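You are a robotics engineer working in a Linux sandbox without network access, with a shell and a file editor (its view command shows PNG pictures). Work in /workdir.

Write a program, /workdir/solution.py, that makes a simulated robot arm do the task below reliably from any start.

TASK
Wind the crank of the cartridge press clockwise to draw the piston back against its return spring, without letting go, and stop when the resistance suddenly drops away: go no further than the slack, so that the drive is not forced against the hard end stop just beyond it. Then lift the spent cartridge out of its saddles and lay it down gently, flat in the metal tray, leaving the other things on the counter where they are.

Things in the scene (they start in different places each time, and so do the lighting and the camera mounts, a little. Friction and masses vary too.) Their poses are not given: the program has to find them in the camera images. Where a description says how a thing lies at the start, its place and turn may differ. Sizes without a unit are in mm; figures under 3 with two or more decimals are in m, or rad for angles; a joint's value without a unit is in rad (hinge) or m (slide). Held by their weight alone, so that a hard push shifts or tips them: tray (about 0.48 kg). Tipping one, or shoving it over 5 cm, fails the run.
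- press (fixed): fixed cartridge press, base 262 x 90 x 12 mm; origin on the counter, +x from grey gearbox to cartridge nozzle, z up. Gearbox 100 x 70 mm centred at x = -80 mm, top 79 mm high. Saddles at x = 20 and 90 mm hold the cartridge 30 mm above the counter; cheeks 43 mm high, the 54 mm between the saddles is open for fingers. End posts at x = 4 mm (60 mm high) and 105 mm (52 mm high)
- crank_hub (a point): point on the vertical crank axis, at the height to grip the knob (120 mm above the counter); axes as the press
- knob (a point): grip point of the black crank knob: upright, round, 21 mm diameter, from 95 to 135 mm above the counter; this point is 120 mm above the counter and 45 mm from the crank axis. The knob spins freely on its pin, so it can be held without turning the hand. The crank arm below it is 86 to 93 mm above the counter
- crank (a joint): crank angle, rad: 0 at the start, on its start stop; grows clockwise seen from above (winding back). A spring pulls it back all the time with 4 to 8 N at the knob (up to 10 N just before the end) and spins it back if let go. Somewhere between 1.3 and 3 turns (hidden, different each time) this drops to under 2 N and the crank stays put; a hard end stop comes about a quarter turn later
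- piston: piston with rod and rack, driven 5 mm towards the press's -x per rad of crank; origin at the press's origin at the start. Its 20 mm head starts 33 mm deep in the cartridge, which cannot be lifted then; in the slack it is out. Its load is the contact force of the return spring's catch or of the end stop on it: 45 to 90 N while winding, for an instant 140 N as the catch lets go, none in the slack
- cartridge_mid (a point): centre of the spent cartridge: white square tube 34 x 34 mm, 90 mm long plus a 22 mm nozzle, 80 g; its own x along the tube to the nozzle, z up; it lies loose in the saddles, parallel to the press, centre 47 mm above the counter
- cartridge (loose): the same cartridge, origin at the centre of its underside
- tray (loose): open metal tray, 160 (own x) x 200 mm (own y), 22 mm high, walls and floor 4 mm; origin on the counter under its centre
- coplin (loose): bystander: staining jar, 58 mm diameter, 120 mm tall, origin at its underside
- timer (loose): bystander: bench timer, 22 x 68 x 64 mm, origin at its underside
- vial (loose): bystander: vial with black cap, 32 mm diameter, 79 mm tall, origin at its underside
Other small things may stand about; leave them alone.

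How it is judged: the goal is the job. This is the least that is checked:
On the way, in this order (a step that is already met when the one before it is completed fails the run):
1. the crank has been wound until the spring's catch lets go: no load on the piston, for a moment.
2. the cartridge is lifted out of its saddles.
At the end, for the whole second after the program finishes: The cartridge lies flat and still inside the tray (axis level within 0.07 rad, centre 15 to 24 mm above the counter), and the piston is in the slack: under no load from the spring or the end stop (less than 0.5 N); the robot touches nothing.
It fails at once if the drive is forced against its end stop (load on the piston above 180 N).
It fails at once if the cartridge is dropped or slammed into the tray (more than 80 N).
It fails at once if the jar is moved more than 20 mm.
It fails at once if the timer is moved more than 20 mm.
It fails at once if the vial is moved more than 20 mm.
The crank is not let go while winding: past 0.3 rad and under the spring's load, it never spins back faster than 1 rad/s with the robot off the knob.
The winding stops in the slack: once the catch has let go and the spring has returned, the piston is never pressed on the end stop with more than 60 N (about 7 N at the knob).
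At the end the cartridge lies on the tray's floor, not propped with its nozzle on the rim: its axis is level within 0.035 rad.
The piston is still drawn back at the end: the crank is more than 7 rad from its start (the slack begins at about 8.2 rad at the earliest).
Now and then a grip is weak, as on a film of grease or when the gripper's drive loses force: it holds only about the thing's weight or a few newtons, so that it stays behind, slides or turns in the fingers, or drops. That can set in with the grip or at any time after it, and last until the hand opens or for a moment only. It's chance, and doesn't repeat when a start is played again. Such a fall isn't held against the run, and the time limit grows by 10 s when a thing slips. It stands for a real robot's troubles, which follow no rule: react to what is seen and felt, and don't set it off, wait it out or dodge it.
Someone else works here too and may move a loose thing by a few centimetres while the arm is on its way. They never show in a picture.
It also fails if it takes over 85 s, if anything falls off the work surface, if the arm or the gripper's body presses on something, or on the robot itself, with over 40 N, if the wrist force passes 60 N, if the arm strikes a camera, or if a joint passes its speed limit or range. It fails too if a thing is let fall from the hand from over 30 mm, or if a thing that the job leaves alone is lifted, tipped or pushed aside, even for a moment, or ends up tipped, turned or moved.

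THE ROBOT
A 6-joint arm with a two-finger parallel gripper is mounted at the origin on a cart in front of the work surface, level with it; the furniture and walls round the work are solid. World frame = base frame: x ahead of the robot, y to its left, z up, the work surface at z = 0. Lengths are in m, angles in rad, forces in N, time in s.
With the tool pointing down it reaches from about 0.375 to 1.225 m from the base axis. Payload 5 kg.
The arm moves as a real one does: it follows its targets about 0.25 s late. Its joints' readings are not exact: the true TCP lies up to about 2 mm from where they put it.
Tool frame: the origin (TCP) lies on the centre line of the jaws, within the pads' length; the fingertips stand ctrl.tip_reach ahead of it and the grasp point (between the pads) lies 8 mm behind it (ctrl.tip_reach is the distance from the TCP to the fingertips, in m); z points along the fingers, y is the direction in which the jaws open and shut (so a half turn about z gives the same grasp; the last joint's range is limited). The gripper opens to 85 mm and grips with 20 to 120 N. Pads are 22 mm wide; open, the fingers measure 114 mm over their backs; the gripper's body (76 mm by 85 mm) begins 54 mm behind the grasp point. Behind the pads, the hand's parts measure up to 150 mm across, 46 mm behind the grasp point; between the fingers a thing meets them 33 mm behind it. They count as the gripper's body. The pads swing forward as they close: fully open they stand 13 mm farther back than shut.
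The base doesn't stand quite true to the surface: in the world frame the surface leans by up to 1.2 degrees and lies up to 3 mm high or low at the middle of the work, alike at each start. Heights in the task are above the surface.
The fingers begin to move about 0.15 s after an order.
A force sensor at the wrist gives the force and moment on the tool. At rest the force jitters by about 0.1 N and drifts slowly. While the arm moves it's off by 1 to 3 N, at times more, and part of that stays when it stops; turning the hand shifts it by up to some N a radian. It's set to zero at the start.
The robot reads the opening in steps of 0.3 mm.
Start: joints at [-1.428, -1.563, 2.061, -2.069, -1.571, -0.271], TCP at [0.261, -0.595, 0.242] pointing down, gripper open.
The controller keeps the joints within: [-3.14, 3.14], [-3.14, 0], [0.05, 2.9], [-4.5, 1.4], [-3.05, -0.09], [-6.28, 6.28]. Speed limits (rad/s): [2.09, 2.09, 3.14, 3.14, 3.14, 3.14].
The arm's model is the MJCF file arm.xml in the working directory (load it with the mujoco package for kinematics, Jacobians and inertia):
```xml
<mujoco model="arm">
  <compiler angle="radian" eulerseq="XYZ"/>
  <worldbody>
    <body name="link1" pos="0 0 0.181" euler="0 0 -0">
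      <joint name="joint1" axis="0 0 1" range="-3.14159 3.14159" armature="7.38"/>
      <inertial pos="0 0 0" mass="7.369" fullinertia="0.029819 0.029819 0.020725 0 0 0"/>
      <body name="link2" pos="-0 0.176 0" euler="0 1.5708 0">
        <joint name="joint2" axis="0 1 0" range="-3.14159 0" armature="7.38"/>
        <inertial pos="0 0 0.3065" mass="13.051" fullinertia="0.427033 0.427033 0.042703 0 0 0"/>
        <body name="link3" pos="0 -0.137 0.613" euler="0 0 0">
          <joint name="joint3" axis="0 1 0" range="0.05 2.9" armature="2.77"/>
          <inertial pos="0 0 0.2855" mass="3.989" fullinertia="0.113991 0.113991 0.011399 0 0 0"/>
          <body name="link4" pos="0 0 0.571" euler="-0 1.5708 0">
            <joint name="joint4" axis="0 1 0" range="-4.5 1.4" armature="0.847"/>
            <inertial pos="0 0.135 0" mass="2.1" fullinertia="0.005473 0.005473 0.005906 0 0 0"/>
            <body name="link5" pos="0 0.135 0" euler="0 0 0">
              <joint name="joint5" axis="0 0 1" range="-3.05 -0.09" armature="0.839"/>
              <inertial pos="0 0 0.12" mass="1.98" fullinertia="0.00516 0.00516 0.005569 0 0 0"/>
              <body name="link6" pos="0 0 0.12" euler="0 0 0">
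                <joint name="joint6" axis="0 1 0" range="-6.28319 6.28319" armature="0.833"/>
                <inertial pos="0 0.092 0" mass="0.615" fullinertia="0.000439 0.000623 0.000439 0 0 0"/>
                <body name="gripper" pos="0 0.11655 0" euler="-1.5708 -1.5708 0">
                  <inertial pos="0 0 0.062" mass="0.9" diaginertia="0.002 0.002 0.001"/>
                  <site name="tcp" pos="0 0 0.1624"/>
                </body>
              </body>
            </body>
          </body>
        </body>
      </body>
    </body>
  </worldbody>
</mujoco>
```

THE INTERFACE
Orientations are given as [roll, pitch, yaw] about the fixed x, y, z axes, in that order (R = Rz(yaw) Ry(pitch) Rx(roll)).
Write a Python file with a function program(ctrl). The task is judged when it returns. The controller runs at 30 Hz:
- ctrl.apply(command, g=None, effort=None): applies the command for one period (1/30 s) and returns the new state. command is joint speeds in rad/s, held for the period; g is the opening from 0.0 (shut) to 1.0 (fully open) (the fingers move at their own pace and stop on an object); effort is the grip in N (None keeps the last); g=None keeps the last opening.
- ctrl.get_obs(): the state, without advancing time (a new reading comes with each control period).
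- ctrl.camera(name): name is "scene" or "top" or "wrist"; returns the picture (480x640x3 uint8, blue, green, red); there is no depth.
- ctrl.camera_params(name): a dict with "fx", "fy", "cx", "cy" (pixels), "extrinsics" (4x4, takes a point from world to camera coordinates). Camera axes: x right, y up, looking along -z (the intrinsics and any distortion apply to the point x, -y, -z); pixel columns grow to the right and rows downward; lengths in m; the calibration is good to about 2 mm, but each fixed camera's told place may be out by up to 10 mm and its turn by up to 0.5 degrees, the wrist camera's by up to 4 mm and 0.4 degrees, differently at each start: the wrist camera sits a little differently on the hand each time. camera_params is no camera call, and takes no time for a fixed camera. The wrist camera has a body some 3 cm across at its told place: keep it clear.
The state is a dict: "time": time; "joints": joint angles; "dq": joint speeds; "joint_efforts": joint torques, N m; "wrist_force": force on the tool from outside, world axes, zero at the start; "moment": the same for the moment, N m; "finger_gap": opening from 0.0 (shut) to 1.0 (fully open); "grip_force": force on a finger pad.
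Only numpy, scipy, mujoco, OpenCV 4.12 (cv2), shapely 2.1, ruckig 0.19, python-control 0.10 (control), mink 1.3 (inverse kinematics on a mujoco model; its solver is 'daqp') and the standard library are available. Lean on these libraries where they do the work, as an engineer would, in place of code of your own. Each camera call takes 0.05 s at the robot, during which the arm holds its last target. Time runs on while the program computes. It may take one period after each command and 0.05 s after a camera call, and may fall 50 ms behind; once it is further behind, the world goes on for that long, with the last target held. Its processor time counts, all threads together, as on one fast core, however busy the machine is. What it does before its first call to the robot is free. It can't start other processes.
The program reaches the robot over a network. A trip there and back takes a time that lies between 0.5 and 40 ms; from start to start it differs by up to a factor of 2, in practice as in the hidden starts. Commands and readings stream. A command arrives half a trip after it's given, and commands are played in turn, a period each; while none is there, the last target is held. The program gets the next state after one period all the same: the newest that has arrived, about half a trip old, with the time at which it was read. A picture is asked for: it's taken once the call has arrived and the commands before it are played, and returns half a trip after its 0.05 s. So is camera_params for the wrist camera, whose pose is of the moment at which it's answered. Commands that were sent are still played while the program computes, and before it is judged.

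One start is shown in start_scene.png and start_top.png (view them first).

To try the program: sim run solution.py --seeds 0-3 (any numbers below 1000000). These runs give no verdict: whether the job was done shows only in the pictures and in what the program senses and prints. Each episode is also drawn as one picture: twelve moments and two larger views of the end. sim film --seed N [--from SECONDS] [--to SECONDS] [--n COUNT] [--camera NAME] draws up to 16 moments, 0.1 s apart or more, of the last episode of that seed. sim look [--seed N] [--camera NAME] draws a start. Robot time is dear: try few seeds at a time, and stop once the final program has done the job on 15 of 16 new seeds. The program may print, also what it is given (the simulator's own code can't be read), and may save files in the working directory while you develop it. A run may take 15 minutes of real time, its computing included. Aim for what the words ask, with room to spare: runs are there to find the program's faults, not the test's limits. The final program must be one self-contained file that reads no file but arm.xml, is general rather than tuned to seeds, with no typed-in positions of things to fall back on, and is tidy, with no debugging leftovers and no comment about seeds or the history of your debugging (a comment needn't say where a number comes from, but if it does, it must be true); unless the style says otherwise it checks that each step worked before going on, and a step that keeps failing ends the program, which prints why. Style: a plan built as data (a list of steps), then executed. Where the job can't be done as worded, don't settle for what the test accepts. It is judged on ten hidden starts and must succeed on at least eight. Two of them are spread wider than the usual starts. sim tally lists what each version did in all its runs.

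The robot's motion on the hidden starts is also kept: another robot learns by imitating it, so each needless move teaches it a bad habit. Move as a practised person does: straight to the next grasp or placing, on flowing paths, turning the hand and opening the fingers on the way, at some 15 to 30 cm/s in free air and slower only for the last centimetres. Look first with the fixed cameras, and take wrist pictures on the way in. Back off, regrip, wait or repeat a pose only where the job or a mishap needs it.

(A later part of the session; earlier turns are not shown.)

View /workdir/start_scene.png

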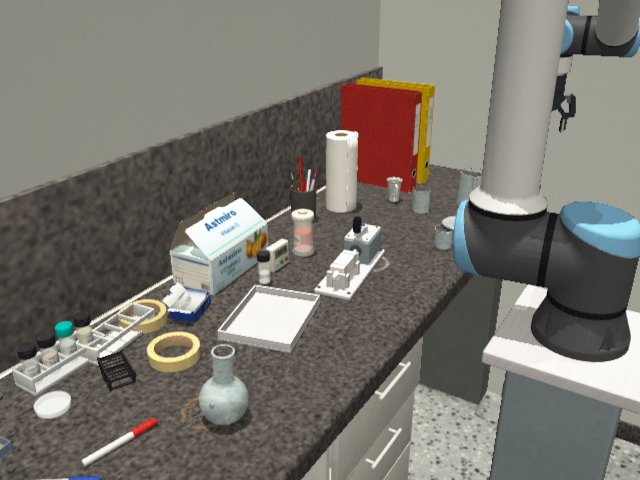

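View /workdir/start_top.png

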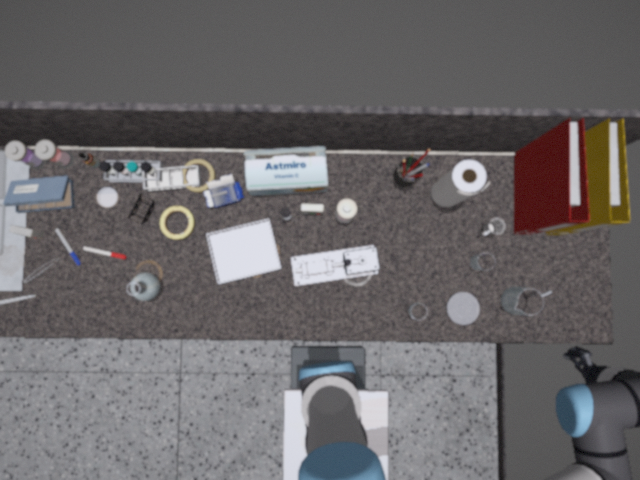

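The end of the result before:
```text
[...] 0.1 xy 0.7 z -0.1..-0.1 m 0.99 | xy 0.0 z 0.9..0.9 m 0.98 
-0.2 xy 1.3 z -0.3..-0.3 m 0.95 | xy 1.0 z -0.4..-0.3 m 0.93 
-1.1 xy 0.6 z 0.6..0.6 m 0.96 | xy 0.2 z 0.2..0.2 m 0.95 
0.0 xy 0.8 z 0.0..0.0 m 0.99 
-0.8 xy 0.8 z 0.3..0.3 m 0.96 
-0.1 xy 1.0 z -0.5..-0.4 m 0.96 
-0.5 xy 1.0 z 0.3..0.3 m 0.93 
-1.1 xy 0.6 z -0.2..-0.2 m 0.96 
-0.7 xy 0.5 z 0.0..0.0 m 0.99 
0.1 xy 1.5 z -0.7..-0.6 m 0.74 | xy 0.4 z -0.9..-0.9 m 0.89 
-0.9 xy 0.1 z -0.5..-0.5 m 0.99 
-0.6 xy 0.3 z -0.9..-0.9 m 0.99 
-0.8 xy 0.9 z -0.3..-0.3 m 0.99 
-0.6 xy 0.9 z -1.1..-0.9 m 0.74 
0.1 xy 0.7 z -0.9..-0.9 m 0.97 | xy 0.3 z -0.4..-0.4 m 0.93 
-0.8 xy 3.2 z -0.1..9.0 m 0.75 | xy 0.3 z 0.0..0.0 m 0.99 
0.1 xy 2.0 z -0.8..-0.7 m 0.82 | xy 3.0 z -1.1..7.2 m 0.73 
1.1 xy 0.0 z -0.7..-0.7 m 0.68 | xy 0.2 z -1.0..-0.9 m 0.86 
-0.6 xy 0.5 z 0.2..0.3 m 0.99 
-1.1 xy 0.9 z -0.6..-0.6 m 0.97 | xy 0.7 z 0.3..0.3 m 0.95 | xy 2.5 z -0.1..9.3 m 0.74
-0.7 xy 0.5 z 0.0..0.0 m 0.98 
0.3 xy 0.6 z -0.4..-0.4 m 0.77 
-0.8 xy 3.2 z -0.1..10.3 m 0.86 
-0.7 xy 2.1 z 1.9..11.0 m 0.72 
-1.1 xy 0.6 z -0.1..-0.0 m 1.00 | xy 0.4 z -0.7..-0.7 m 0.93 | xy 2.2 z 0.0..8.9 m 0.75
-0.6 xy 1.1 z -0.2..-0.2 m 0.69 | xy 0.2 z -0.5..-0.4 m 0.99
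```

```bash
cd /workdir && cat solution.py | sed -n 1,520p
```

```bash
cd /workdir && cat solution.py | sed -n '521,$p'; cat dev/t22.py
```

```text
"""Wind the cartridge press back into its slack, then lay the spent cartridge in the tray.

The top camera finds the press and the tray roughly; wrist pictures taken on the way in fix them
to about a millimetre. The crank is wound along a circle that yields to the wrist force, until the
force against the turn drops. The job is the list PLAN at the end of this file.
"""
from collections import Counter, deque, namedtuple

import cv2
import mink
import mujoco
import numpy as np
import ruckig
import shapely
from scipy.spatial.transform import Rotation

cv2.setNumThreads(1)

# The robot. Units are m, rad, s and N, except that solids are given in mm.
DT = 1 / 30
JOINT_SPEEDS = (2.09, 2.09, 3.14, 3.14, 3.14, 3.14)
STROKE = 0.085              # full opening of the gripper
GRASP_BACK = 0.008          # the grasp point lies this far behind the TCP
TIP_AHEAD = 0.017           # and the fingertips, holding the cartridge, this far ahead of the grasp point
LAGS = (0.125, 0.08)        # measured time constants with which the arm follows its targets
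PICTURE_AGE = 0.054         # a picture is this much older than the state that comes with it

# The things.
HUB = np.array([-0.080, 0.0, 0.120])        # crank axis at the knob's height, in the press's frame
SADDLES = np.array([0.055, 0.0, 0.047])     # centre of the cartridge's tube, in the press's frame
CRANK_RADIUS = 0.045
KNOB_WIDTH = 0.021
SLACK_BETWEEN = (7.5, 21.0)                 # crank angles between which the catch lets go, with a margin
LEAST_SPRING_LOAD = 6.0                     # at the knob, once the catch is near
TUBE_WIDTH = 0.034
NOZZLE_TIP = 0.067                          # from the tube's centre
TRAY_FLOOR = 0.004
TRAY_INSIDE = np.array([0.076, 0.096])      # half sizes

# How to move.
CRUISE = 0.28               # in free air
CREEP = 0.005               # when about to touch
WINDING_RATE = 1.8
YIELD = np.array([3e-4, 3e-4, 1.5e-4])      # m/s per N with which the hand gives way along x, y, z
FORCE_LIMIT = 30.0
LOOK_HEIGHT = 0.21          # of the grasp point above the counter, for a view of the whole press
SEEK_HEIGHT = 0.18          # and when looking for a lost cartridge
CARRY_HEIGHT = 0.135        # of the cartridge's underside: above the jar, which may stand in the way
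HOVER_HEIGHT = 0.05         # and over the tray, until a picture has shown where the tray is
KNOB_GRIP = 0.004           # grasp point above the knob's: a little more room over the things nearby
KNOB_EFFORT = 60.0
KNOB_OPENING = 0.031        # no wider beside the knob, for the jar may stand close to its circle
TUBE_GRIP = 0.007           # grasp point above the tube's centre: the fingertips stay off the floor
TRIES = 4                   # a step that fails this often ends the program


class Mishap(Exception):
    """A step did not do what it should."""


# ---------------------------------------------------------------- geometry

def frame(position=(0, 0, 0), rotvec=(0, 0, 0)):
    pose = np.eye(4)
    pose[:3, :3] = Rotation.from_rotvec(rotvec).as_matrix()
    pose[:3, 3] = position
    return pose


HALF_TURN = frame(rotvec=(0, 0, np.pi))


def place(pose, points):
    return np.asarray(points) @ pose[:3, :3].T + pose[:3, 3]


def heading(pose):
    return np.arctan2(pose[1, 0], pose[0, 0])


def direction(yaw):
    return np.array([np.cos(yaw), np.sin(yaw), 0.0])


def nearest(angle, to, period=2 * np.pi):
    """The angle, give or take whole periods, that is closest to another."""
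    return angle + period * np.round((to - angle) / period)


def box(xs, ys, zs):
    """Corners of a box given in mm."""
    return 1e-3 * np.array([(x, y, z) for x in xs for y in ys for z in zs])


def turned(x, y, profile):
    """Vertices of an upright round part; the profile is (height, radius) pairs in mm."""
    turn = np.linspace(0, 2 * np.pi, 12, endpoint=False)
    return 1e-3 * np.array([(x + r * np.cos(a), y + r * np.sin(a), z) for a in turn for z, r in profile])


def hull(points):
    """The convex polygon round the first two coordinates of some points."""
    return shapely.multipoints(points[:, :2]).convex_hull


# ---------------------------------------------------------------- what things look like

# Convex solids whose joint outline is lighter (+1) or darker (-1) than its surroundings,
# and the solids that may hide parts of that outline.
Shape = namedtuple("Shape", "shade solids covers", defaults=[[]])

PRESS_BASE = box((-131, 131), (-45, 45), (0, 12))
PRESS_LOAD = box((0, 122), (-26, 26), (12, 64))                         # saddles and cartridge
PRESS_BODY = [Shape(1, [PRESS_BASE, box((-127, -33), (-32, 32), (79,))], [PRESS_LOAD])]
PRESS_DETAIL = [                                                        # the base's top face and the screw heads
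    Shape(1, [box((-130.5, 130.5), (-45, 45), (12,))], [box((-130, -30), (-35, 35), (12, 79)), PRESS_LOAD]),
    *[Shape(-1, [turned(x, y, [(80, 3)])]) for x in (-118, -42) for y in (-24, 24)],
    *[Shape(-1, [turned(120, y, [(13, 4.2)])]) for y in (-37.4, 37.4)],
    Shape(-1, [turned(-80, 0, [(98, 5)])])]
KNOB = turned(45, 0, [(-24, 7.5), (-8, 10.2), (8, 10.2), (15, 8)])      # in the frame of the crank's hub
TRAY_BODY = box((-80, 80), (-100, 100), (0, 22))
TRAY = [Shape(1, [TRAY_BODY])]
TRAY_RIM = TRAY + [Shape(-1, [box((-76.5, 76.5), (-96.5, 96.5), (21,))])]
BAND_X = 30.4                                                           # two dark bands run round the tube
HELD_TUBE = box((-70, 48), (-20, 20), (-20, 18))                        # in the tool frame

# Edges of the open hand's dark pads in the tool frame, each with the pad on the same side.
PAD_EDGES = 1e-3 * np.array([
    [(11, -43.8, -8), (11, -43.8, -36)], [(11, 43.8, -36), (11, 43.8, -8)],
    [(-7, -42.5, -2), (7, -42.5, -2)], [(7, 42.5, -2), (-7, 42.5, -2)],
    [(-11, -42.5, -34), (-11, -42.5, -8)], [(-11, 42.5, -8), (-11, 42.5, -20)]])


def hand_solids(gap):
    """Solids in the tool frame round the parts of the hand that the wrist camera sees."""
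    half = 500 * gap
    solids = [box((-38, 18), (-70, 70), (-100, -66))]
    for side in (-1, 1):
        solids.append(box((-12, 12), (side * (half - 1), side * (half + 16)), (-45, 11 - 0.25 * half)))
        solids.append(np.vstack([box((-20, 20), (side * (half + 2), side * (half + 35)), (-42,)),
                                 box((-20, 20), (side * 5, side * 70), (-87,))]))
    return solids


def bands(view, pose):
    """The cartridge's rear and front band, on the faces that are turned to the camera."""
    camera = np.linalg.inv(view.extrinsics @ pose)[:3, 3]
    faces = [frame(rotvec=(k * np.pi / 2, 0, 0)) for k in range(4)]
    faces.sort(key=lambda face: -face[:3, 2] @ camera)
    shown = 2 if faces[1][:3, 2] @ camera > 0.3 * np.linalg.norm(camera) else 1
    return [Shape(-1, [place(face, box((x - 1.5, x + 1.5), (-17.5, 17.5), (17.5,))) for face in faces[:shown]])
            for x in (-BAND_X, BAND_X)]


def crank_frame(press, angle):
    """The frame at the hub whose x axis points to the knob at a (clockwise) crank angle."""
    return press @ frame(HUB, (0, 0, -angle))


# ---------------------------------------------------------------- vision

class View:
    """A picture with its camera. Pixels behind the screens (convex solids) are ignored."""

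    def __init__(self, image, lens, extrinsics, screens=()):
        self.grey = cv2.cvtColor(image, cv2.COLOR_BGR2GRAY).astype(np.float32)
        self.lens, self.extrinsics = lens, extrinsics
        self.clear = np.zeros_like(self.grey)
        self.clear[3:-3, 3:-3] = 1
        for solid in screens:
            cv2.fillConvexPoly(self.clear, cv2.convexHull(self.project(solid).astype(np.int32)), 0)

    def project(self, points):
        p = place(self.extrinsics, points)
        depth = np.maximum(-p[..., 2], 0.01)
        return np.stack([self.lens["cx"] + self.lens["fx"] * p[..., 0] / depth,
                         self.lens["cy"] - self.lens["fy"] * p[..., 1] / depth], -1)

    def light_areas(self):
        """+1 where the picture is much lighter than the counter, -1 where it is as dark."""
        dark, light = np.percentile(self.grey[::4, ::4][self.clear[::4, ::4] > 0], (30, 97))
        return np.clip((self.grey - dark) / (0.3 * (light - dark) + 1) - 1, -1, 1) * self.clear

    def light_lines(self):
        """Up to 1 on thin light lines, 0 elsewhere."""
        opened = cv2.morphologyEx(self.grey, cv2.MORPH_OPEN, np.ones((13, 13), np.uint8))
        return np.clip(2.5 * (self.grey - opened) / (self.grey + 10), 0, 1) * self.clear

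    def dark_lines(self):
        """Up to 1 on thin dark lines across light areas, 0 elsewhere."""
        closed = cv2.morphologyEx(self.grey, cv2.MORPH_CLOSE, np.ones((9, 9), np.uint8))
        light = closed > 1.5 * np.percentile(self.grey[::4, ::4], 30)
        return np.clip(4 * (closed - self.grey) / (closed + 1), 0, 1) * light * self.clear


def sample(layer, pixels):
    pixels = pixels.astype(np.float32)
    return cv2.remap(layer, pixels[..., 0], pixels[..., 1], cv2.INTER_LINEAR)


def outline(view, pose, shapes, spacing=3.0):
    """Model points along the shapes' visible outlines, and picture normals towards the dark side."""
    points, normals = [], []
    for shade, solids, covers in shapes:
        flat = [view.project(place(pose, solid)) for solid in solids + covers]
        hulls = np.array([hull(pixels) for pixels in flat])
        for k, (solid, pixels) in enumerate(zip(solids, flat)):
            a = cv2.convexHull(pixels.astype(np.float32), returnPoints=False).ravel()
            b = np.roll(a, -1)
            length = np.linalg.norm(pixels[b] - pixels[a], axis=1)
            along = np.arange(min(spacing, length.sum()) / 2, length.sum(), spacing)
            side = np.searchsorted(np.cumsum(length), along)
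            share = (1 - (np.cumsum(length)[side] - along) / length[side])[:, None]
            p = solid[a[side]] * (1 - share) + solid[b[side]] * share
            n = (pixels[b] - pixels[a])[side][:, ::-1] * [1, -1] / length[side, None]
            outside = view.project(place(pose, p)) + 2 * n
            visible = ~shapely.contains_xy(np.delete(hulls, k)[:, None], *outside.T).any(0)
            points.append(p[visible])
            normals.append(shade * n[visible])
    return np.vstack(points), np.vstack(normals)


def pad_outline(view):
    along = np.diff(view.project(PAD_EDGES), axis=1)[:, 0]
    normals = along[:, ::-1] * [1, -1] / np.linalg.norm(along, axis=1, keepdims=True)
    return np.linspace(PAD_EDGES[:, 0], PAD_EDGES[:, 1], 15, axis=1).reshape(-1, 3), np.repeat(normals, 15, 0)


def find_edges(view, pixels, normals, reach):
    """Offset of the best light-to-dark step along each normal; which are in sight; which have a step."""
    steps = np.arange(-reach - 1.5, reach + 1.6, 0.5)
    lines = pixels[:, None] + steps[:, None] * normals[:, None]
    profile = sample(view.grey, lines)
    fall = profile[:, :-4] - profile[:, 4:]
    best = 1 + (fall[:, 1:-1] * (1 - 0.3 * (steps[3:-3] / reach) ** 2)).argmax(1)
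    rows = np.arange(len(pixels))
    before, peak, after = (fall[rows, best + k] for k in (-1, 0, 1))
    shift = 0.25 * (after - before) / np.maximum(2 * peak - before - after, 1e-3)
    seen = sample(view.clear, lines).min(1) > 0.99
    found = seen & (peak > np.maximum(5, 0.08 * profile[rows, best]))
    return steps[best + 2] + np.clip(shift, -0.5, 0.5), seen, found


Fit = namedtuple("Fit", "pose match")       # match: the share of the model's edges that lie on the picture's


def fit_edges(sights, start, spread, reaches, in_sight=0.3):
    """Move a pose until its model edges lie on those of one or more pictures.

    sights: for each picture, the view with the model's points and normals.
    spread: how far the pose may be out along and about its own axes (0 holds an axis).
    reaches: how many pixels to search in each round.
    in_sight: the share of the edges that has to be in sight for a full match.
    """
    unit = np.diag(spread)[np.flatnonzero(spread)]
    eye = np.eye(len(unit))
    moved = np.zeros(len(unit))

    def pose_at(amounts):
        return start @ frame(*np.split(amounts @ unit, 2))

    def measure(view, points, normals, reach):
        pixels, *nudged = (view.project(place(pose_at(at), points)) for at in (moved, *(moved + 0.01 * eye)))
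        return *find_edges(view, pixels, normals, reach), ((nudged - pixels) * normals).sum(2).T / 0.01

    for reach in reaches:
        offset, seen, found, slope = map(np.concatenate, zip(*(measure(*sight, reach) for sight in sights)))
        step = np.zeros(len(unit))
        for scale in np.geomspace(reach / 2, 0.7, 6):
            weight = found / (1 + ((offset - slope @ step) / scale) ** 2) ** 2
            step = np.linalg.solve(slope.T @ (slope * weight[:, None]) + 4 * eye,
                                   slope.T @ (weight * offset) - 4 * moved)
        moved += step
    on_edge = found & (abs(offset - slope @ step) < 1.2)
    return Fit(pose_at(moved), on_edge.sum() / max(seen.sum(), in_sight * len(seen)))


def fit(view, start, shapes, spread, reaches, in_sight=0.3):
    return fit_edges([(view, *outline(view, start, shapes))], start, spread, reaches, in_sight)


def best_of(fits):
    return max(fits, key=lambda found: found.match)


# A pattern to search for: its height above the thing's origin, its radius, and its weights over x and y.
Pattern = namedtuple("Pattern", "level radius weights")


def share_of(mask):
    return mask / mask.sum()


def rectangle_pattern(solid, border=0.012):
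    half_x, half_y, level = solid.max(0)

    def weights(x, y):
        beyond = np.maximum(abs(x) - half_x, abs(y) - half_y)
        near = abs(beyond) < border
        return share_of(beyond < 0) + share_of(near & (beyond < 0)) - 2 * share_of(near & (beyond >= 0))

    return Pattern(level, np.hypot(half_x, half_y) + border, weights)


def rim_weights(x, y):
    beyond = np.maximum(abs(x) - 0.080, abs(y) - 0.100)
    return share_of((beyond > -0.0045) & (beyond < 0)) - share_of((beyond >= 0) & (beyond < 0.006))


def band_weights(x, y):
    band = (abs(abs(x) - 1e-3 * BAND_X) < 0.0018) & (abs(y) < 0.017)
    return share_of(band) - share_of((abs(x) < 0.04) & (abs(y) < 0.022) & ~band)


PRESS_PATTERN = rectangle_pattern(PRESS_BASE)
TRAY_PATTERN = rectangle_pattern(TRAY_BODY)
RIM_PATTERN = Pattern(0.022, 0.125, rim_weights)
BAND_PATTERN = Pattern(TUBE_WIDTH / 2, 0.046, band_weights)


def search(view, layer, pattern, centre, span, yaws, cell, count=1):
    """The level poses, up to a span (x, y) from a centre, at which a layer of a view best shows a pattern."""
    half = int(pattern.radius / cell) + 1
    x, y = np.meshgrid(*[cell * np.arange(-n, n + 1) for n in (np.array(span) / cell).astype(int) + half])
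    plan = sample(layer.astype(np.float32),
                  view.project(np.stack([x, y, np.full_like(x, pattern.level)], -1) + centre))
    u, v = np.meshgrid(*2 * [cell * np.arange(-half, half + 1)])
    kernels = (pattern.weights(u * c + v * s, v * c - u * s) for c, s in zip(np.cos(yaws), np.sin(yaws)))
    scores = [cv2.matchTemplate(plan, kernel.astype(np.float32), cv2.TM_CCORR) for kernel in kernels]
    best, best_yaw = np.max(scores, 0), np.argmax(scores, 0)
    x, y = x[half:-half, half:-half], y[half:-half, half:-half]
    poses = []
    for _ in range(count):
        at = np.unravel_index(best.argmax(), best.shape)
        poses.append(frame(centre + [x[at], y[at], 0], (0, 0, yaws[best_yaw[at]])))
        best[np.hypot(x - x[at], y - y[at]) < 0.6 * pattern.radius] = -np.inf
    return poses


def knob_grey(view, press, angle):
    """Mean grey level of the place where the knob would be at a crank angle."""
    core = (KNOB + KNOB.mean(0)) / 2
    return sample(view.grey, view.project(place(crank_frame(press, angle), core))[None]).mean()


def find_on_counter(view):
    """Rough poses of the press and the tray, anywhere within reach, in the top camera's view."""
    light = view.light_areas()
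    workspace = dict(centre=np.array([0.7, 0, 0]), span=(0.4, 0.7), cell=0.006, count=3,
                     yaws=np.radians(np.arange(0, 180, 5)))
    on_counter = [0.02, 0.02, 0, 0, 0, 0.1]

    def fit_press(rough):
        """Of the two ways round, the one that puts the knob on something dark."""
        ways = [fit(view, pose, PRESS_BODY, on_counter, (5, 3, 2)) for pose in (rough, rough @ HALF_TURN)]
        return min(ways, key=lambda way: min(knob_grey(view, way.pose @ frame((along, 0, 0)), 0)
                                             for along in np.linspace(-0.012, 0.012, 5)))

    def choose(fits):
        """The best fit, with a head start for those that the search ranked higher."""
        return fits[np.argmax([found.match - 0.08 * rank for rank, found in enumerate(fits)])]

    return (choose([fit_press(pose) for pose in search(view, light, PRESS_PATTERN, **workspace)]),
            choose([fit(view, pose, TRAY, on_counter, (5, 3, 2))
                    for pose in search(view, light, TRAY_PATTERN, **workspace)]))


def find_press(view, guess):
    rough, = search(view, view.light_areas(), PRESS_PATTERN, guess[:3, 3], (0.04, 0.04), [heading(guess)], 0.003)
    rough = fit(view, rough, PRESS_BODY, [0.02, 0.02, 0.005, 0, 0, 0.1], (14, 8, 4)).pose
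    sights = [(view, *outline(view, rough, PRESS_DETAIL))]
    return best_of(fit_edges(sights, rough @ frame((along, 0, 0)), [0.01] * 3 + [0.02] * 3, (5, 3, 2))
                   for along in (-0.006, 0, 0.006))


def find_crank(view, press):
    """The crank's angle within a turn, and how well the knob matches there."""
    rough = min(np.radians(np.arange(-180, 180, 6)), key=lambda angle: knob_grey(view, press, angle))
    knob = best_of(fit(view, crank_frame(press, angle), [Shape(-1, [KNOB])], [0.001, 0, 0.002, 0, 0, 0.1], (8, 4, 3))
                   for angle in (0, rough))
    return nearest(heading(press) - heading(knob.pose), 0), knob.match


def find_tray(view, guess):
    """The tray, which may have been moved: first as a light area, then by its rim.

    The edge of the lit floor can pass for a rim further down, so several heights are tried and the higher favoured.
    """
    light = view.light_areas()
    rims = view.light_lines() + 0.5 * light
    yaws = heading(guess) + np.radians(np.arange(-25, 26, 5))
    rough, = search(view, light, TRAY_PATTERN, guess[:3, 3], (0.08, 0.08), yaws, 0.006)
    yaws = heading(rough) + np.radians(np.arange(-10, 11, 2))
    rough, = search(view, rims, RIM_PATTERN, rough[:3, 3], (0.026, 0.026), yaws, 0.002)
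    fits = [fit(view, pose, TRAY_RIM, [0.02, 0.02, 0.01, 0, 0, 0.1], (5, 4, 3))
            for up in np.linspace(-0.012, 0.012, 5)
            for pose in search(view, rims, RIM_PATTERN, rough[:3, 3] + (0, 0, up), (0.012, 0.012),
                               [heading(rough)], 0.002)]
    return max(fits, key=lambda found: found.match + 15 * found.pose[2, 3])


def find_held_band(view, guess):
    """The cartridge in the tool frame, by the band that shows beside the fingers."""
    return fit(view, guess, bands(view, guess)[:1], [0.01, 0.003, 0.01, 0, 0, 0.03], (24, 10, 4, 3), in_sight=1.0)


def shift_in_hand(view, gripped):
    """How far the held cartridge's band has moved from where it was gripped; infinite if it is not seen."""
    band = find_held_band(view, gripped)
    if band.match < 0.6:
        return np.inf
    before, now = (place(pose, 1e-3 * np.array([-BAND_X, 0, 17.5])) for pose in (gripped, band.pose))
    shift = np.linalg.norm(now - before)
    # The band's row is far surer than its distance, which hangs on what lies behind its ends.
    same_row = abs(view.project(now)[1] - view.project(before)[1]) < 1.5
    return 0.0 if same_row and shift < 0.006 else shift


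def find_level_cartridge(view, guess, reach):
    """The cartridge, by its bands, lying level close to a guess."""
    return fit(view, guess, bands(view, guess), [0.01, 0.003, 0.01, 0, 0, 0.1], (reach, 4, 3), in_sight=1.0)


def find_fallen_cartridge(views, guess):
    """The cartridge close to a guess, however it lies. Its slope shows truly only in two views or more."""
    found = Fit(guess, 0.0)
    for reaches in ((9, 6, 4), (5, 3, 3)):
        sights = [(view, *outline(view, found.pose, bands(view, found.pose))) for view in views]
        found = fit_edges(sights, found.pose, [0.01, 0.005, 0.015, 0.3, 0.2, 0.1], reaches, in_sight=0.9)
    return found


def sample_poses(views, blurred, guess):
    """Cross-entropy search round a guess for the pose that puts both bands on dark lines.

    blurred: for each view, its dark lines from most to least blurred.
    """
    faces = [frame(rotvec=(k * np.pi / 2, 0, 0)) for k in range(4)]
    along_band = box((-BAND_X, BAND_X), (-15, -7, 0, 7, 15), (17.5,))
    points = np.array([place(face, along_band) for face in faces])
    normals = np.array([face[:3, 2] for face in faces])
    random = np.random.default_rng(0)
    mean = np.array([*guess[:3, 3], 0, 0, heading(guess)])
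    spread = np.diag([0.012, 0.012, 0.015, 0.45, 0.25, 0.2]) ** 2
    for layers in zip(*blurred):
        tries = random.multivariate_normal(mean, spread, 600)
        turns = Rotation.from_euler("xyz", tries[:, 3:]).as_matrix()
        where = (points.reshape(-1, 3) @ turns.transpose(0, 2, 1)) + tries[:, None, :3]
        score = 0
        for view, layer in zip(views, layers):
            to_camera = np.linalg.inv(view.extrinsics)[:3, 3] - tries[:, :3]
            facing = np.maximum(np.einsum("nij,fj,ni->nf", turns, normals, to_camera), 0)
            dark = sample(layer, view.project(where)).reshape(-1, 4, 2, 5).mean(3)
            score += ((dark * facing[..., None]).sum(1) / (facing.sum(1, keepdims=True) + 1e-6) ** 0.7).min(1)
        elite = tries[np.argsort(score)[-50:]]
        mean, spread = elite.mean(0), 1.3 * np.cov(elite.T)
    return frame(mean[:3], Rotation.from_euler("xyz", mean[3:]).as_rotvec())


def blurred_lines(view):
    lines = view.dark_lines().astype(np.float32)
    return [cv2.GaussianBlur(lines, (0, 0), sigma) for sigma in (8, 6, 5, 4, 3, 2, 2, 1.5)]


def search_cartridge(view, spot):
    """The cartridge, on the counter or on top of something, within 20 cm of a spot on the counter."""
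    blurred, yaws = blurred_lines(view), np.radians(np.arange(0, 180, 8))
    rough = [pose for up in (0.019, 0.05)
             for pose in search(view, blurred[-2], BAND_PATTERN, spot + (0, 0, up), (0.2, 0.2), yaws, 0.002, 4)]
    best = best_of(find_fallen_cartridge([view], pose) for pose in rough)
    # It may lie aslant, and one band may have been paired with some other line instead of its fellow.
    for pose in (pose @ frame((2e-3 * BAND_X * along, 0, 0)) for along in (0, -1, 1) for pose in rough):
        if best.match > 0.88:
            break
        best = best_of([best, find_fallen_cartridge([view], sample_poses([view], [blurred], pose))])
    return best


def pinpoint_cartridge(views, guess):
    sampled = sample_poses(views, [blurred_lines(view) for view in views], guess)
    return best_of(find_fallen_cartridge(views, pose) for pose in (guess, sampled))


# ---------------------------------------------------------------- the arm

class Glide:
    """Jerk-limited motion of some coordinates to a target that may change on the way."""

    def __init__(self, position, acceleration):
        self.planner = ruckig.Ruckig(len(position), DT)
        self.input = ruckig.InputParameter(len(position))
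        self.output = ruckig.OutputParameter(len(position))
        self.input.synchronization = ruckig.Synchronization.Phase
        self.input.max_velocity = [CRUISE] * len(position)
        self.input.max_acceleration = acceleration
        self.input.max_jerk = [6 * a for a in acceleration]
        self.hold(position)

    def hold(self, position):
        self.input.current_position = self.input.target_position = list(position)
        self.input.current_velocity = self.input.current_acceleration = [0.0] * len(position)

    def aim(self, target, speeds):
        self.input.target_position, self.input.max_velocity = list(target), list(speeds)

    def brake(self):
        """Aim at where the motion can come to rest."""
        velocity = np.array(self.input.current_velocity)
        stop_time = (abs(velocity) / self.input.max_acceleration).max() + 0.2
        self.input.target_position = list(self.input.current_position + velocity * stop_time / 2)

    def advance(self):
        self.planner.update(self.input, self.output)
        self.output.pass_to_input(self.input)
        return np.array([self.output.new_position, self.output.new_velocity, self.output.new_acceleration])

    def remaining(self):
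        return np.subtract(self.input.target_position, self.input.current_position)
```

```text
class Arm:
    """Drives the goal (x, y, z of the grasp point, and yaw), with the tool pointing down.

    Motion across the counter and in height are aimed separately, so that they overlap into curves.
    """

    def __init__(self, ctrl):
        self.ctrl = ctrl
        model = mujoco.MjModel.from_xml_path("arm.xml")
        self.sensed, self.target = mink.Configuration(model), mink.Configuration(model)
        self.task = mink.FrameTask("tcp", "site", position_cost=1.0, orientation_cost=0.3)
        speeds = {f"joint{k + 1}": 0.8 * limit for k, limit in enumerate(JOINT_SPEEDS)}
        self.limits = [mink.ConfigurationLimit(model), mink.VelocityLimit(model, speeds)]
        self.obs = ctrl.get_obs()
        self.target.update(np.array(self.obs["joints"]))
        self.opening, self.effort = 1.0, None
        self.force_zero = np.zeros(3)
        self.recent_force = deque([np.zeros(3)], maxlen=6)
        self.goal = np.append(self.position, heading(self.tool_pose()))
        self.across = Glide(self.goal[[0, 1, 3]], [0.8, 0.8, 3.0])
        self.height = Glide(self.goal[[2]], [0.9])
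        self.lens, self.picture = ctrl.camera_params("wrist"), None
        self.tool_to_camera = np.array(self.lens["extrinsics"]) @ self.tool_pose()

    def tool_pose(self, joints=None):
        self.sensed.update(np.array(self.obs["joints"] if joints is None else joints))
        return self.sensed.get_transform_frame_to_world("tcp", "site").as_matrix()

    @property
    def position(self):
        return place(self.tool_pose(), (0, 0, -GRASP_BACK))

    @property
    def yaw(self):
        return self.goal[3]

    @property
    def force(self):
        return self.obs["wrist_force"] - self.force_zero

    @property
    def gap(self):
        return self.obs["finger_gap"] * STROKE

    @property
    def to_go_across(self):
        """Distance left across the counter; a turn counts as the way of a point 7 cm from the axis."""
        return np.linalg.norm(self.across.remaining() * (1, 1, 0.07))

    @property
    def to_go_level(self):
        return abs(self.height.remaining()[0])

    def holds(self, width):
        """Whether the opening fits a thing of this width, held by its faces or its corners."""
        return width - 0.005 < self.gap < 1.5 * width

    def zero_force(self):
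        self.force_zero = np.mean(self.recent_force, 0)

    def fingers(self, gap, effort=None):
        self.opening, self.effort = gap / STROKE, effort

    def send(self, goal, velocity=0.0, acceleration=0.0):
        """One control period. The target leads the goal by what the arm lags."""
        self.goal = goal
        *point, yaw = goal + sum(LAGS) * velocity + np.prod(LAGS) * acceleration
        self.task.set_target(mink.SE3.from_rotation_and_translation(
            mink.SO3.from_rpy_radians(np.pi, 0, yaw), np.array(point) - (0, 0, GRASP_BACK)))
        speeds = mink.solve_ik(self.target, [self.task], DT, "daqp", damping=1e-8, limits=self.limits)
        self.target.integrate_inplace(speeds, DT)
        self.obs = self.ctrl.apply(speeds, self.opening, self.effort)
        self.recent_force.append(np.array(self.obs["wrist_force"]))

    def head_for(self, point, yaw):
        way = abs(point[:2] - self.goal[:2]) + 1e-6
        per_axis = CRUISE * way.max() / np.linalg.norm(way)
        self.across.aim([*point[:2], yaw], [per_axis, per_axis, 1.2])

    def level(self, z, speed=CRUISE):
        self.height.aim([z], [speed])

    def hold(self, point=None):
        """Rest at the last goal, or at a point."""
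        x, y, z = self.goal[:3] if point is None else point
        self.across.hold([x, y, self.yaw])
        self.height.hold([z])

    def brake(self):
        self.across.brake()
        self.height.brake()

    def tick(self):
        self.send(*np.hstack([self.across.advance(), self.height.advance()])[:, [0, 1, 3, 2]])

    def wait(self, seconds):
        for _ in range(round(seconds / DT)):
            self.tick()

    def run(self, until, watch=lambda: None):
        """Go on until a condition is met. A growing force stops the arm."""
        limit = max(FORCE_LIMIT, np.linalg.norm(self.force) + 10)
        for _ in range(round(18 / DT)):
            if until():
                return
            self.tick()
            if np.linalg.norm(self.force) > limit:
                self.hold(self.position + 0.001 * self.force / np.linalg.norm(self.force))
                raise Mishap("the hand ran into something")
            watch()
        raise Mishap("the motion did not finish")

    def feel_down(self, lowest, speed, touch, watch=lambda: None):
        """Creep down until something pushes back, and stay there; tells whether something did."""
        self.level(lowest, speed)
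        self.run(lambda: self.force[2] > touch or self.to_go_level < 1e-4, watch)
        self.hold(self.position)
        return self.force[2] > touch

    def close_on(self, width, effort, play):
        """Close on a thing of known width, softly from where it may be met, giving way to centre the jaws."""
        gap, gripping = self.gap, 0
        for _ in range(round(8 / DT)):
            rate = 0.09 if gap > width + 0.006 + 2 * play else 0.02 if play else 0.03
            if not play or np.linalg.norm(self.force) < 5:
                gap -= rate * DT
            self.fingers(gap if gap > width - 0.003 else 0.0, effort)
            give = np.append(np.clip((2 if play else 1) * YIELD * self.force, -0.01, 0.01), 0)
            self.send(self.goal + give * DT, give)
            gripping += self.obs["grip_force"] > 0.7 * effort and self.opening == 0
            if gripping == 3 or gap < width - 0.03:
                break
        self.hold()
        return gripping == 3

    def grip(self, width, effort, play=0.0):
        """Take a firm grip. If the thing is there but the grip is weak, open a little and close again."""
        for _ in range(TRIES):
            firm = self.close_on(width, effort, play)
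            if not self.holds(width):
                raise Mishap("the fingers did not close on it")
            if firm:
                return
            self.ease_open(width + 0.012)
        raise Mishap("the grip stays weak")

    def ease_open(self, gap):
        """Open slowly, so that a thing that leans on a pad stays on it."""
        for opening in np.arange(self.gap, gap, 0.025 * DT):
            self.fingers(opening)
            self.tick()
        self.wait(0.2)

    def look(self, screens=()):
        """A wrist picture, taken without stopping. The screens are solids in the tool frame."""
        before = self.obs
        self.picture = self.ctrl.camera("wrist")
        self.obs = after = self.ctrl.get_obs()
        change = (after["dq"] - before["dq"]) / max(after["time"] - before["time"], PICTURE_AGE)
        tool = self.tool_pose(after["joints"] - PICTURE_AGE * after["dq"] + PICTURE_AGE ** 2 / 2 * change)
        return View(self.picture, self.lens, self.tool_to_camera @ np.linalg.inv(tool),
                    [place(tool, solid) for solid in hand_solids(self.gap) + list(screens)])

    def hand_view(self):
        """The last wrist picture, as a view of the tool frame."""
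        return View(self.picture, self.lens, self.tool_to_camera)

    def calibrate_camera(self):
        """Find from the open hand's pads where the wrist camera really sits."""
        self.look()
        view = self.hand_view()
        sights = [(view, *pad_outline(view))]
        pads = best_of(fit_edges(sights, frame((0, 0, z)), [0.01] * 3 + [0] * 3, (22, 12, 6, 3, 3))
                       for z in (0, -0.004))
        if pads.match > 0.6:
            self.tool_to_camera = self.tool_to_camera @ pads.pose
        else:
            print("The pads are not seen clearly; the wrist camera is taken to sit where it is said to.")


# ---------------------------------------------------------------- the steps

class Job:
    """What is known of the scene, and one method for each step of the plan."""

    def __init__(self, ctrl):
        self.ctrl = ctrl
        self.arm = Arm(ctrl)
        self.press = self.tray = self.cartridge = None
        self.crank = 0.0            # angle of the knob within a turn
        self.wound = 0.0            # how far the last winding got
        self.axis = None            # the centre of the hand's circle
        self.in_slack = False
        self.last_held_at = None    # where the hand was when it last had the cartridge
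        self.in_hand = None         # pose of the cartridge in the tool frame, as gripped
        self.hang = 0.0             # how far its underside is below the grasp point
        self.play = 0.0             # by how much that may be out
        self.in_tray = False

    @property
    def counter(self):
        return self.press[2, 3]

    @property
    def saddles(self):
        return self.press @ frame(SADDLES)

    @property
    def knob(self):
        return place(crank_frame(self.press, self.crank), (CRANK_RADIUS, 0, KNOB_GRIP))

    @property
    def picked_up(self):
        return self.in_tray or (self.arm.opening == 0 and self.arm.holds(TUBE_WIDTH))

    def let_go_and_rise(self, gap, z):
        """Open the hand and start upwards, as soon as the fingers are off what they held."""
        arm = self.arm
        free = min(arm.gap + 0.003, gap - 0.002)
        arm.fingers(gap)
        arm.run(lambda: arm.gap > free)
        arm.level(z)

    def calibrate(self):
        self.arm.calibrate_camera()

    def survey(self):
        lens = self.ctrl.camera_params("top")
        press, tray = find_on_counter(View(self.ctrl.camera("top"), lens, np.array(lens["extrinsics"])))
        if press.match < 0.6 or tray.match < 0.35:
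            raise Mishap("the top camera does not show the press and the tray")
        self.press, self.tray = press.pose, tray.pose

    def sight_knob(self):
        """Go over the knob, with the camera on the gearbox's side, and fix the press from there."""
        arm = self.arm
        if arm.goal[2] < self.counter + LOOK_HEIGHT:
            self.let_go_and_rise(max(arm.gap, KNOB_OPENING), self.counter + LOOK_HEIGHT)
            arm.run(lambda: arm.goal[2] > self.knob[2] + 0.035)
            arm.fingers(STROKE)
        arm.head_for(place(self.press, HUB + (CRANK_RADIUS, 0, 0)), nearest(heading(self.press) + np.pi, arm.yaw))
        arm.run(lambda: arm.to_go_across < 0.10 and arm.to_go_level < 0.002)
        arm.level(self.knob[2] + 0.04, 0.1)
        arm.run(lambda: arm.to_go_across < 0.004)
        view = arm.look()
        arm.tick()
        press = find_press(view, self.press)
        if press.match < 0.82:
            reverse = find_press(view, self.press @ HALF_TURN)
            if reverse.match > press.match + 0.1:
                self.press = reverse.pose
            raise Mishap("the press is not as the top camera showed it")
        arm.tick()
        crank, knob_match = find_crank(view, press.pose)
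        if knob_match < 0.35:
            raise Mishap("the wrist camera does not show the knob")
        if abs(crank) > 0.15 and self.wound:
            if abs(crank - self.crank) > 0.05 or self.wound < SLACK_BETWEEN[0]:
                self.crank = crank
                raise Mishap("the crank is not seen to be at rest")
            self.in_slack = True
        self.tray[:3, 3] += press.pose[:3, 3] - self.press[:3, 3]       # the top camera errs much alike for both
        self.press, self.crank = press.pose, crank

    def grip_knob(self):
        arm = self.arm
        arm.head_for(self.knob, nearest(heading(self.press) + np.pi, arm.yaw))
        arm.run(lambda: arm.to_go_across < 0.025)
        arm.level(self.knob[2], 0.18)
        arm.fingers(KNOB_WIDTH + 0.024)
        arm.run(lambda: arm.to_go_across < 0.002)
        arm.fingers(KNOB_OPENING)
        arm.run(lambda: arm.to_go_level < 0.0005)
        arm.zero_force()
        arm.grip(KNOB_WIDTH, KNOB_EFFORT)

    def wind(self):
        """Wind until the load drops, renewing the grip if it weakens on the way."""
        arm = self.arm
        self.axis = arm.goal[:3] - CRANK_RADIUS * direction(heading(self.press) - self.crank)
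        self.wound = self.crank
        for _ in range(TRIES):
            if self.turn_crank():
                break
            arm.ease_open(KNOB_OPENING)
            arm.grip(KNOB_WIDTH, KNOB_EFFORT)
        else:
            raise Mishap("the grip on the knob keeps weakening")
        self.in_slack = True
        # The hand has felt where the crank's axis is, truly so in the direction in which the jaws shut.
        sideways = self.press[:3, 1]
        self.press[:3, 3] += np.clip((self.axis - place(self.press, HUB)) @ sideways, -0.003, 0.003) * sideways

    def turn_crank(self):
        """Circle clockwise round an axis that gives way to the force. True once at rest in the slack.

        If the grip sags, the hand stops instead at the nearest half turn, where a pad bears the spring squarely.
        """
        arm, zero = self.arm, heading(self.press)

        def bearing(point):
            return np.arctan2(point[1] - self.axis[1], point[0] - self.axis[0])

        turn = Glide([nearest(zero - bearing(arm.goal), self.wound)], [8.0])
        turn.aim([SLACK_BETWEEN[1]], [WINDING_RATE])
        loads = deque(maxlen=30)
        spring_load, dropped, weak, resting = 0.0, False, False, 0
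        while resting < 5:
            angle, rate, change = turn.advance()[:, 0]
            out, ahead = direction(zero - angle), direction(zero - angle - np.pi / 2)
            radial, force = direction(bearing(arm.position)), arm.force
            give = np.clip(YIELD * (force @ radial * radial + force * (0, 0, 1)), -0.01, 0.01)
            self.axis = self.axis + give * DT
            arm.send(np.append(self.axis + CRANK_RADIUS * out, arm.yaw),
                     np.append(give + CRANK_RADIUS * rate * ahead, 0),
                     np.append(CRANK_RADIUS * (change * ahead - rate ** 2 * out), 0))
            self.wound = angle
            if not arm.holds(KNOB_WIDTH) or np.linalg.norm(force) > FORCE_LIMIT:
                arm.hold(arm.position)
                raise Mishap("the crank is stuck" if arm.holds(KNOB_WIDTH) else "the knob slipped out of the fingers")
            loads.append(np.cross(radial, force)[2])
            load = np.mean(list(loads)[-3:])
            if not dropped:
                spring_load = max(np.median(loads), LEAST_SPRING_LOAD)
                if angle > SLACK_BETWEEN[0] and load < 0.5 * spring_load:
                    dropped = True
                    turn.brake()
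                elif not weak and arm.obs["grip_force"] < 0.5 * KNOB_EFFORT:
                    weak = True
                    turn.aim([nearest(0, angle + 0.15 * rate, np.pi)], [WINDING_RATE])
            resting = resting + 1 if abs(turn.remaining()[0]) < 0.01 else 0
            if resting == 5 and dropped and load > 0.6 * spring_load:      # the spring still pulls: it was a slip
                dropped, weak, resting = False, False, 0
                turn.aim([SLACK_BETWEEN[1]], [WINDING_RATE])
        arm.hold()
        if not dropped and not weak:
            raise Mishap("the resistance never dropped")
        return dropped

    def sight_cartridge(self):
        """From the knob to over the saddles, with a picture on the way down."""
        if self.last_held_at is not None:
            return self.seek_cartridge()
        arm = self.arm
        self.last_held_at = self.saddles[:3, 3]
        self.let_go_and_rise(max(arm.gap, KNOB_OPENING), max(arm.goal[2], self.knob[2] + 0.045))
        arm.run(lambda: arm.to_go_level < 0.025)
        arm.fingers(0.06)
        arm.head_for(self.saddles[:3, 3], nearest(heading(self.press) + np.pi, arm.yaw))
        arm.run(lambda: arm.to_go_across < 0.05)
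        arm.level(self.saddles[2, 3] + TUBE_GRIP + 0.03, 0.15)
        arm.run(lambda: arm.to_go_across < 0.004)
        found = find_level_cartridge(arm.look(), self.saddles, 8)
        if found.match < 0.6:
            raise Mishap("the cartridge is not seen in its saddles")
        self.cartridge = found.pose

    def seek_cartridge(self):
        """After a mishap: look where the cartridge was last held, then elsewhere along its way."""
        arm = self.arm
        self.let_go_and_rise(max(arm.gap, 0.055), self.counter + SEEK_HEIGHT)
        arm.run(lambda: arm.goal[2] > self.counter + 0.14)
        arm.fingers(STROKE)

        def look_from(point, yaw):
            arm.head_for(point, yaw)
            arm.run(lambda: arm.to_go_across + arm.to_go_level < 0.001)
            return arm.look()

        tray, saddles = self.tray[:3, 3], self.saddles[:3, 3]
        spots = self.last_held_at, saddles, (tray + saddles) / 2, tray
        for spot in sorted(spots, key=lambda spot: np.linalg.norm(spot - self.last_held_at)):
            found = search_cartridge(look_from(spot - 0.015 * direction(arm.yaw), arm.yaw),
                                     np.append(spot[:2], self.counter))
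            if found.match > 0.75:
                break
        else:
            raise Mishap("the cartridge is nowhere to be seen")
        self.cartridge = found.pose
        self.last_held_at = spot = found.pose[:3, 3]
        if self.seated():
            return
        yaw = nearest(heading(found.pose), arm.yaw, np.pi)
        views = [look_from(spot - back * direction(yaw), yaw) for back in (0.05, 0)]
        found = pinpoint_cartridge(views, found.pose)
        if found.match < 0.6:
            raise Mishap("the cartridge is not seen from above")
        self.cartridge = found.pose
        if np.linalg.norm((spot - tray)[:2]) < 0.2:
            self.note_tray(views[0])
            self.in_tray = self.lies_in_tray()

    def seated(self):
        """Whether the cartridge lies square in its saddles."""
        offset = place(np.linalg.inv(self.saddles), self.cartridge[:3, 3])
        askew = nearest(heading(self.cartridge) - heading(self.press), 0, np.pi)
        return bool((abs(offset) < (0.006, 0.004, 0.006)).all() and abs(askew) < 0.06 and self.upright(0.15))

    def upright(self, tolerance):
        """Whether one of the cartridge's long faces is level."""
        return abs(self.cartridge[2, 1:3]).max() > np.cos(tolerance)

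    def note_tray(self, view):
        tray = find_tray(view, self.tray)
        if tray.match > 0.45:
            self.tray = tray.pose
        return tray.match > 0.45

    def lies_in_tray(self):
        """On the floor, and clear of the rim whichever end the nozzle is."""
        ends = place(np.linalg.inv(self.tray) @ self.cartridge, [(-NOZZLE_TIP, 0, 0), (NOZZLE_TIP, 0, 0)])
        height = ends[:, 2].mean() - TRAY_FLOOR - TUBE_WIDTH / 2
        return bool((abs(ends[:, :2]) < TRAY_INSIDE - 0.003).all() and abs(height) < 0.006 and self.upright(0.15))

    def grip_cartridge(self):
        """Across the middle of the tube. One that is out of its saddles is approached and closed on by feel."""
        arm = self.arm
        if self.seated():       # the cheeks set it straight; for its height, the press and the bands count alike
            x, _, z = place(np.linalg.inv(self.saddles), self.cartridge[:3, 3])
            self.cartridge = frame(place(self.saddles, (x, 0, z / 2)), (0, 0, heading(self.press)))
            self.play = 0.0
        else:
            self.play = 0.008 + 0.045 * abs(self.cartridge[2, 0]) + (0 if self.upright(0.3) else 0.005)
        grasp = self.cartridge[:3, 3] + (0, 0, TUBE_GRIP)
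        gap = TUBE_WIDTH + 0.012
        if self.play:
            gap += 0.01 if self.upright(0.3) else 0.028
            grasp[2] = max(grasp[2], self.ground_under_fingers(gap) + TIP_AHEAD + 0.002)
        arm.head_for(grasp, nearest(heading(self.cartridge), arm.yaw, np.pi))
        arm.fingers(gap)
        arm.run(lambda: arm.to_go_across < 0.01)
        arm.level(grasp[2] + (0.025 if self.play else 0), 0.18)
        arm.run(lambda: arm.to_go_level < 0.0005)
        arm.zero_force()
        if self.play and arm.feel_down(grasp[2], 2.4 * CREEP, 3):
            arm.level(arm.goal[2] + 0.003)
            arm.wait(0.3)
        arm.grip(TUBE_WIDTH, 20 if self.play > 0.012 else 30, self.play)      # lightly if it must pivot flat later
        above_centre = arm.position[2] - self.cartridge[2, 3]
        self.hang = above_centre + TUBE_WIDTH / 2
        arm.look()
        self.in_hand = find_held_band(arm.hand_view(), frame((0, 0, above_centre - GRASP_BACK), (0, np.pi, 0))).pose

    def ground_under_fingers(self, gap):
        """Height of the counter, the tray's rim or the press's base beside a loose cartridge."""
        half = 500 * gap + 12
        level = frame(self.cartridge[:3, 3], (0, 0, heading(self.cartridge)))
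        fingers = hull(place(level, box((-13, 13), (-half, half), (0,))))
        heights = [self.counter + 0.005]
        if fingers.intersects(hull(place(self.tray, TRAY_BODY)).exterior.buffer(0.003)):
            heights.append(place(self.tray, TRAY_BODY)[:, 2].max())
        if fingers.intersects(hull(place(self.press, PRESS_BASE))):
            heights.append(place(self.press, PRESS_BASE)[:, 2].max())
        return max(heights)

    def still_held(self):
        if not self.arm.holds(TUBE_WIDTH):
            self.arm.brake()
            raise Mishap("the cartridge slipped out of the fingers")
        if self.arm.obs["grip_force"] > 3:
            self.last_held_at = self.arm.position

    def lift(self):
        """Straight up, until the cartridge is well above the end posts."""
        arm = self.arm
        arm.level(self.counter + CARRY_HEIGHT + self.hang + self.play, 0.24)
        arm.run(lambda: arm.to_go_level < 0.05, self.still_held)

    def carry(self):
        """To the middle of the tray, lengthwise, with two pictures on the way down.

        The first shows where the tray is now; the second, with both side rims in sight, its height.
        """
        arm = self.arm
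        self.head_for_tray()
        arm.run(lambda: arm.to_go_across < 0.06, self.still_held)
        arm.level(self.counter + HOVER_HEIGHT + self.hang + self.play, 0.14)
        arm.run(lambda: arm.to_go_across < 0.012, self.still_held)
        view = arm.look([HELD_TUBE])
        arm.tick()
        seen = self.note_tray(view)
        first_height = self.tray[2, 3] if seen else -np.inf
        self.head_for_tray()
        arm.run(lambda: arm.to_go_across < 0.006 and arm.to_go_level < 0.025, self.still_held)
        view = arm.look([HELD_TUBE])
        arm.tick()
        if not self.note_tray(view):
            raise Mishap("the tray is not seen under the hand")
        self.tray[2, 3] = max(self.tray[2, 3], first_height - 0.003)       # if they disagree, err on the safe side
        arm.tick()
        self.play = max(self.play, min(2.5 * shift_in_hand(arm.hand_view(), self.in_hand), 0.03))

    def head_for_tray(self):
        """Aim to centre tube and nozzle together, or the tube alone if its place in the hand is in doubt."""
        yaw = nearest(heading(self.tray) + np.pi / 2, self.arm.yaw, np.pi)
        self.arm.head_for(self.tray[:3, 3] + (0 if self.play else 0.011) * direction(yaw), yaw)

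    def lay_down(self):
        """Feel for the floor. A cartridge that has moved in the fingers is met earlier and pressed flat."""
        arm = self.arm
        rest = self.tray[2, 3] + TRAY_FLOOR + self.hang
        self.head_for_tray()
        arm.level(rest + 0.0015 + self.play, 0.18)
        arm.run(lambda: arm.to_go_level < 0.0005, self.still_held)
        arm.zero_force()
        touch = 12 if self.play > 0.012 else 2.5
        touched = arm.feel_down(rest - 0.015 - self.play, CREEP, touch, self.still_held)
        self.cartridge = frame(np.append(arm.position[:2], rest - self.hang + TUBE_WIDTH / 2), (0, 0, arm.yaw + np.pi))
        if not touched:
            raise Mishap("the tray's floor was not felt")

    def withdraw(self):
        """Let go, rise, and see that the cartridge lies as it should."""
        arm = self.arm
        self.let_go_and_rise(0.06, self.tray[2, 3] + 0.14)
        arm.run(lambda: arm.to_go_level < 0.001)
        view = arm.look()
        found = find_level_cartridge(view, self.cartridge, 14)
        self.cartridge = found.pose
        self.note_tray(view)
        self.in_tray = found.match > 0.6 and self.lies_in_tray()
        if not self.in_tray:
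            raise Mishap("the cartridge is not seen flat in the tray")


# ---------------------------------------------------------------- the plan

# A step is skipped once its aim (a fact that the Job keeps) holds. If it fails, the plan resumes at its fallback.
Step = namedtuple("Step", "name action aim fallback")

PLAN = [
    Step("calibrate the wrist camera", Job.calibrate, None, Job.calibrate),
    Step("find the press and the tray", Job.survey, None, Job.survey),
    Step("go over the knob", Job.sight_knob, "in_slack", Job.sight_knob),
    Step("grip the knob", Job.grip_knob, "in_slack", Job.sight_knob),
    Step("wind the crank into the slack", Job.wind, "in_slack", Job.sight_knob),
    Step("go over the cartridge", Job.sight_cartridge, "picked_up", Job.sight_cartridge),
    Step("grip the cartridge", Job.grip_cartridge, "picked_up", Job.sight_cartridge),
    Step("lift the cartridge", Job.lift, "in_tray", Job.sight_cartridge),
    Step("carry it to the tray", Job.carry, "in_tray", Job.sight_cartridge),
    Step("lay it down", Job.lay_down, "in_tray", Job.sight_cartridge),
    Step("withdraw and check", Job.withdraw, "in_tray", Job.sight_cartridge),
]


def program(ctrl):
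    job = Job(ctrl)
    actions = [step.action for step in PLAN]
    failures = Counter()
    index = 0
    while index < len(PLAN):
        step = PLAN[index]
        try:
            if not (step.aim and getattr(job, step.aim)):
                step.action(job)
            index += 1
        except Mishap as mishap:
            failures[step.name] += 1
            print(f"{job.arm.obs['time']:.1f} s, '{step.name}' failed: {mishap}")
            if failures[step.name] == TRIES:
                job.arm.brake()
                job.arm.wait(0.6)
                print(f"Giving up: '{step.name}' failed {TRIES} times.")
                return
            index = actions.index(step.fallback)
    print(f"Done: the crank is in the slack after {job.wound:.1f} rad, and the cartridge lies flat in the tray.")
import sys;sys.path.insert(0,'dev')
from t11 import *
rng=np.random.default_rng(1);E=[]
for rf in sorted(glob.glob('data/run*')):
    V=[v for v in pickle.load(open(rf,'rb'))['views']];tv=[v for v in V if v[0][1]['fx']>450][0];g=S.find_on_counter(S.View(*tv[0]))[1].pose
    W=[v for v in V if len(v[0])==4 and v[2]['time']>5];held=[v for v in W if len(v[0][3])>5]
    if not held: continue
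    ref=S.find_tray(S.View(*W[-1][0]),g)
    if ref.match<.75: continue
    line=[]
    for a,k,o in held[:2]+W[-1:]:
        v=S.View(*a);R=[]
        for _ in range(4):
            q=ref.pose@S.frame(rng.uniform(-1,1,3)*[.035,.035,.004]-[0,0,.005],(0,0,rng.uniform(-.15,.15)));f=S.find_tray(v,q);d=(f.pose-ref.pose)[:3,3]*1e3;R.append((np.hypot(*d[:2]),d[2],f.match))
        R=np.array(R);line.append('xy %.1f z %.1f..%.1f m %.2f'%(R[:,0].max(),R[:,1].min(),R[:,1].max(),R[:,2].min()))
    print(rf[-13:-4],round(ref.pose[2,3]*1e3,1),' | '.join(line))
```

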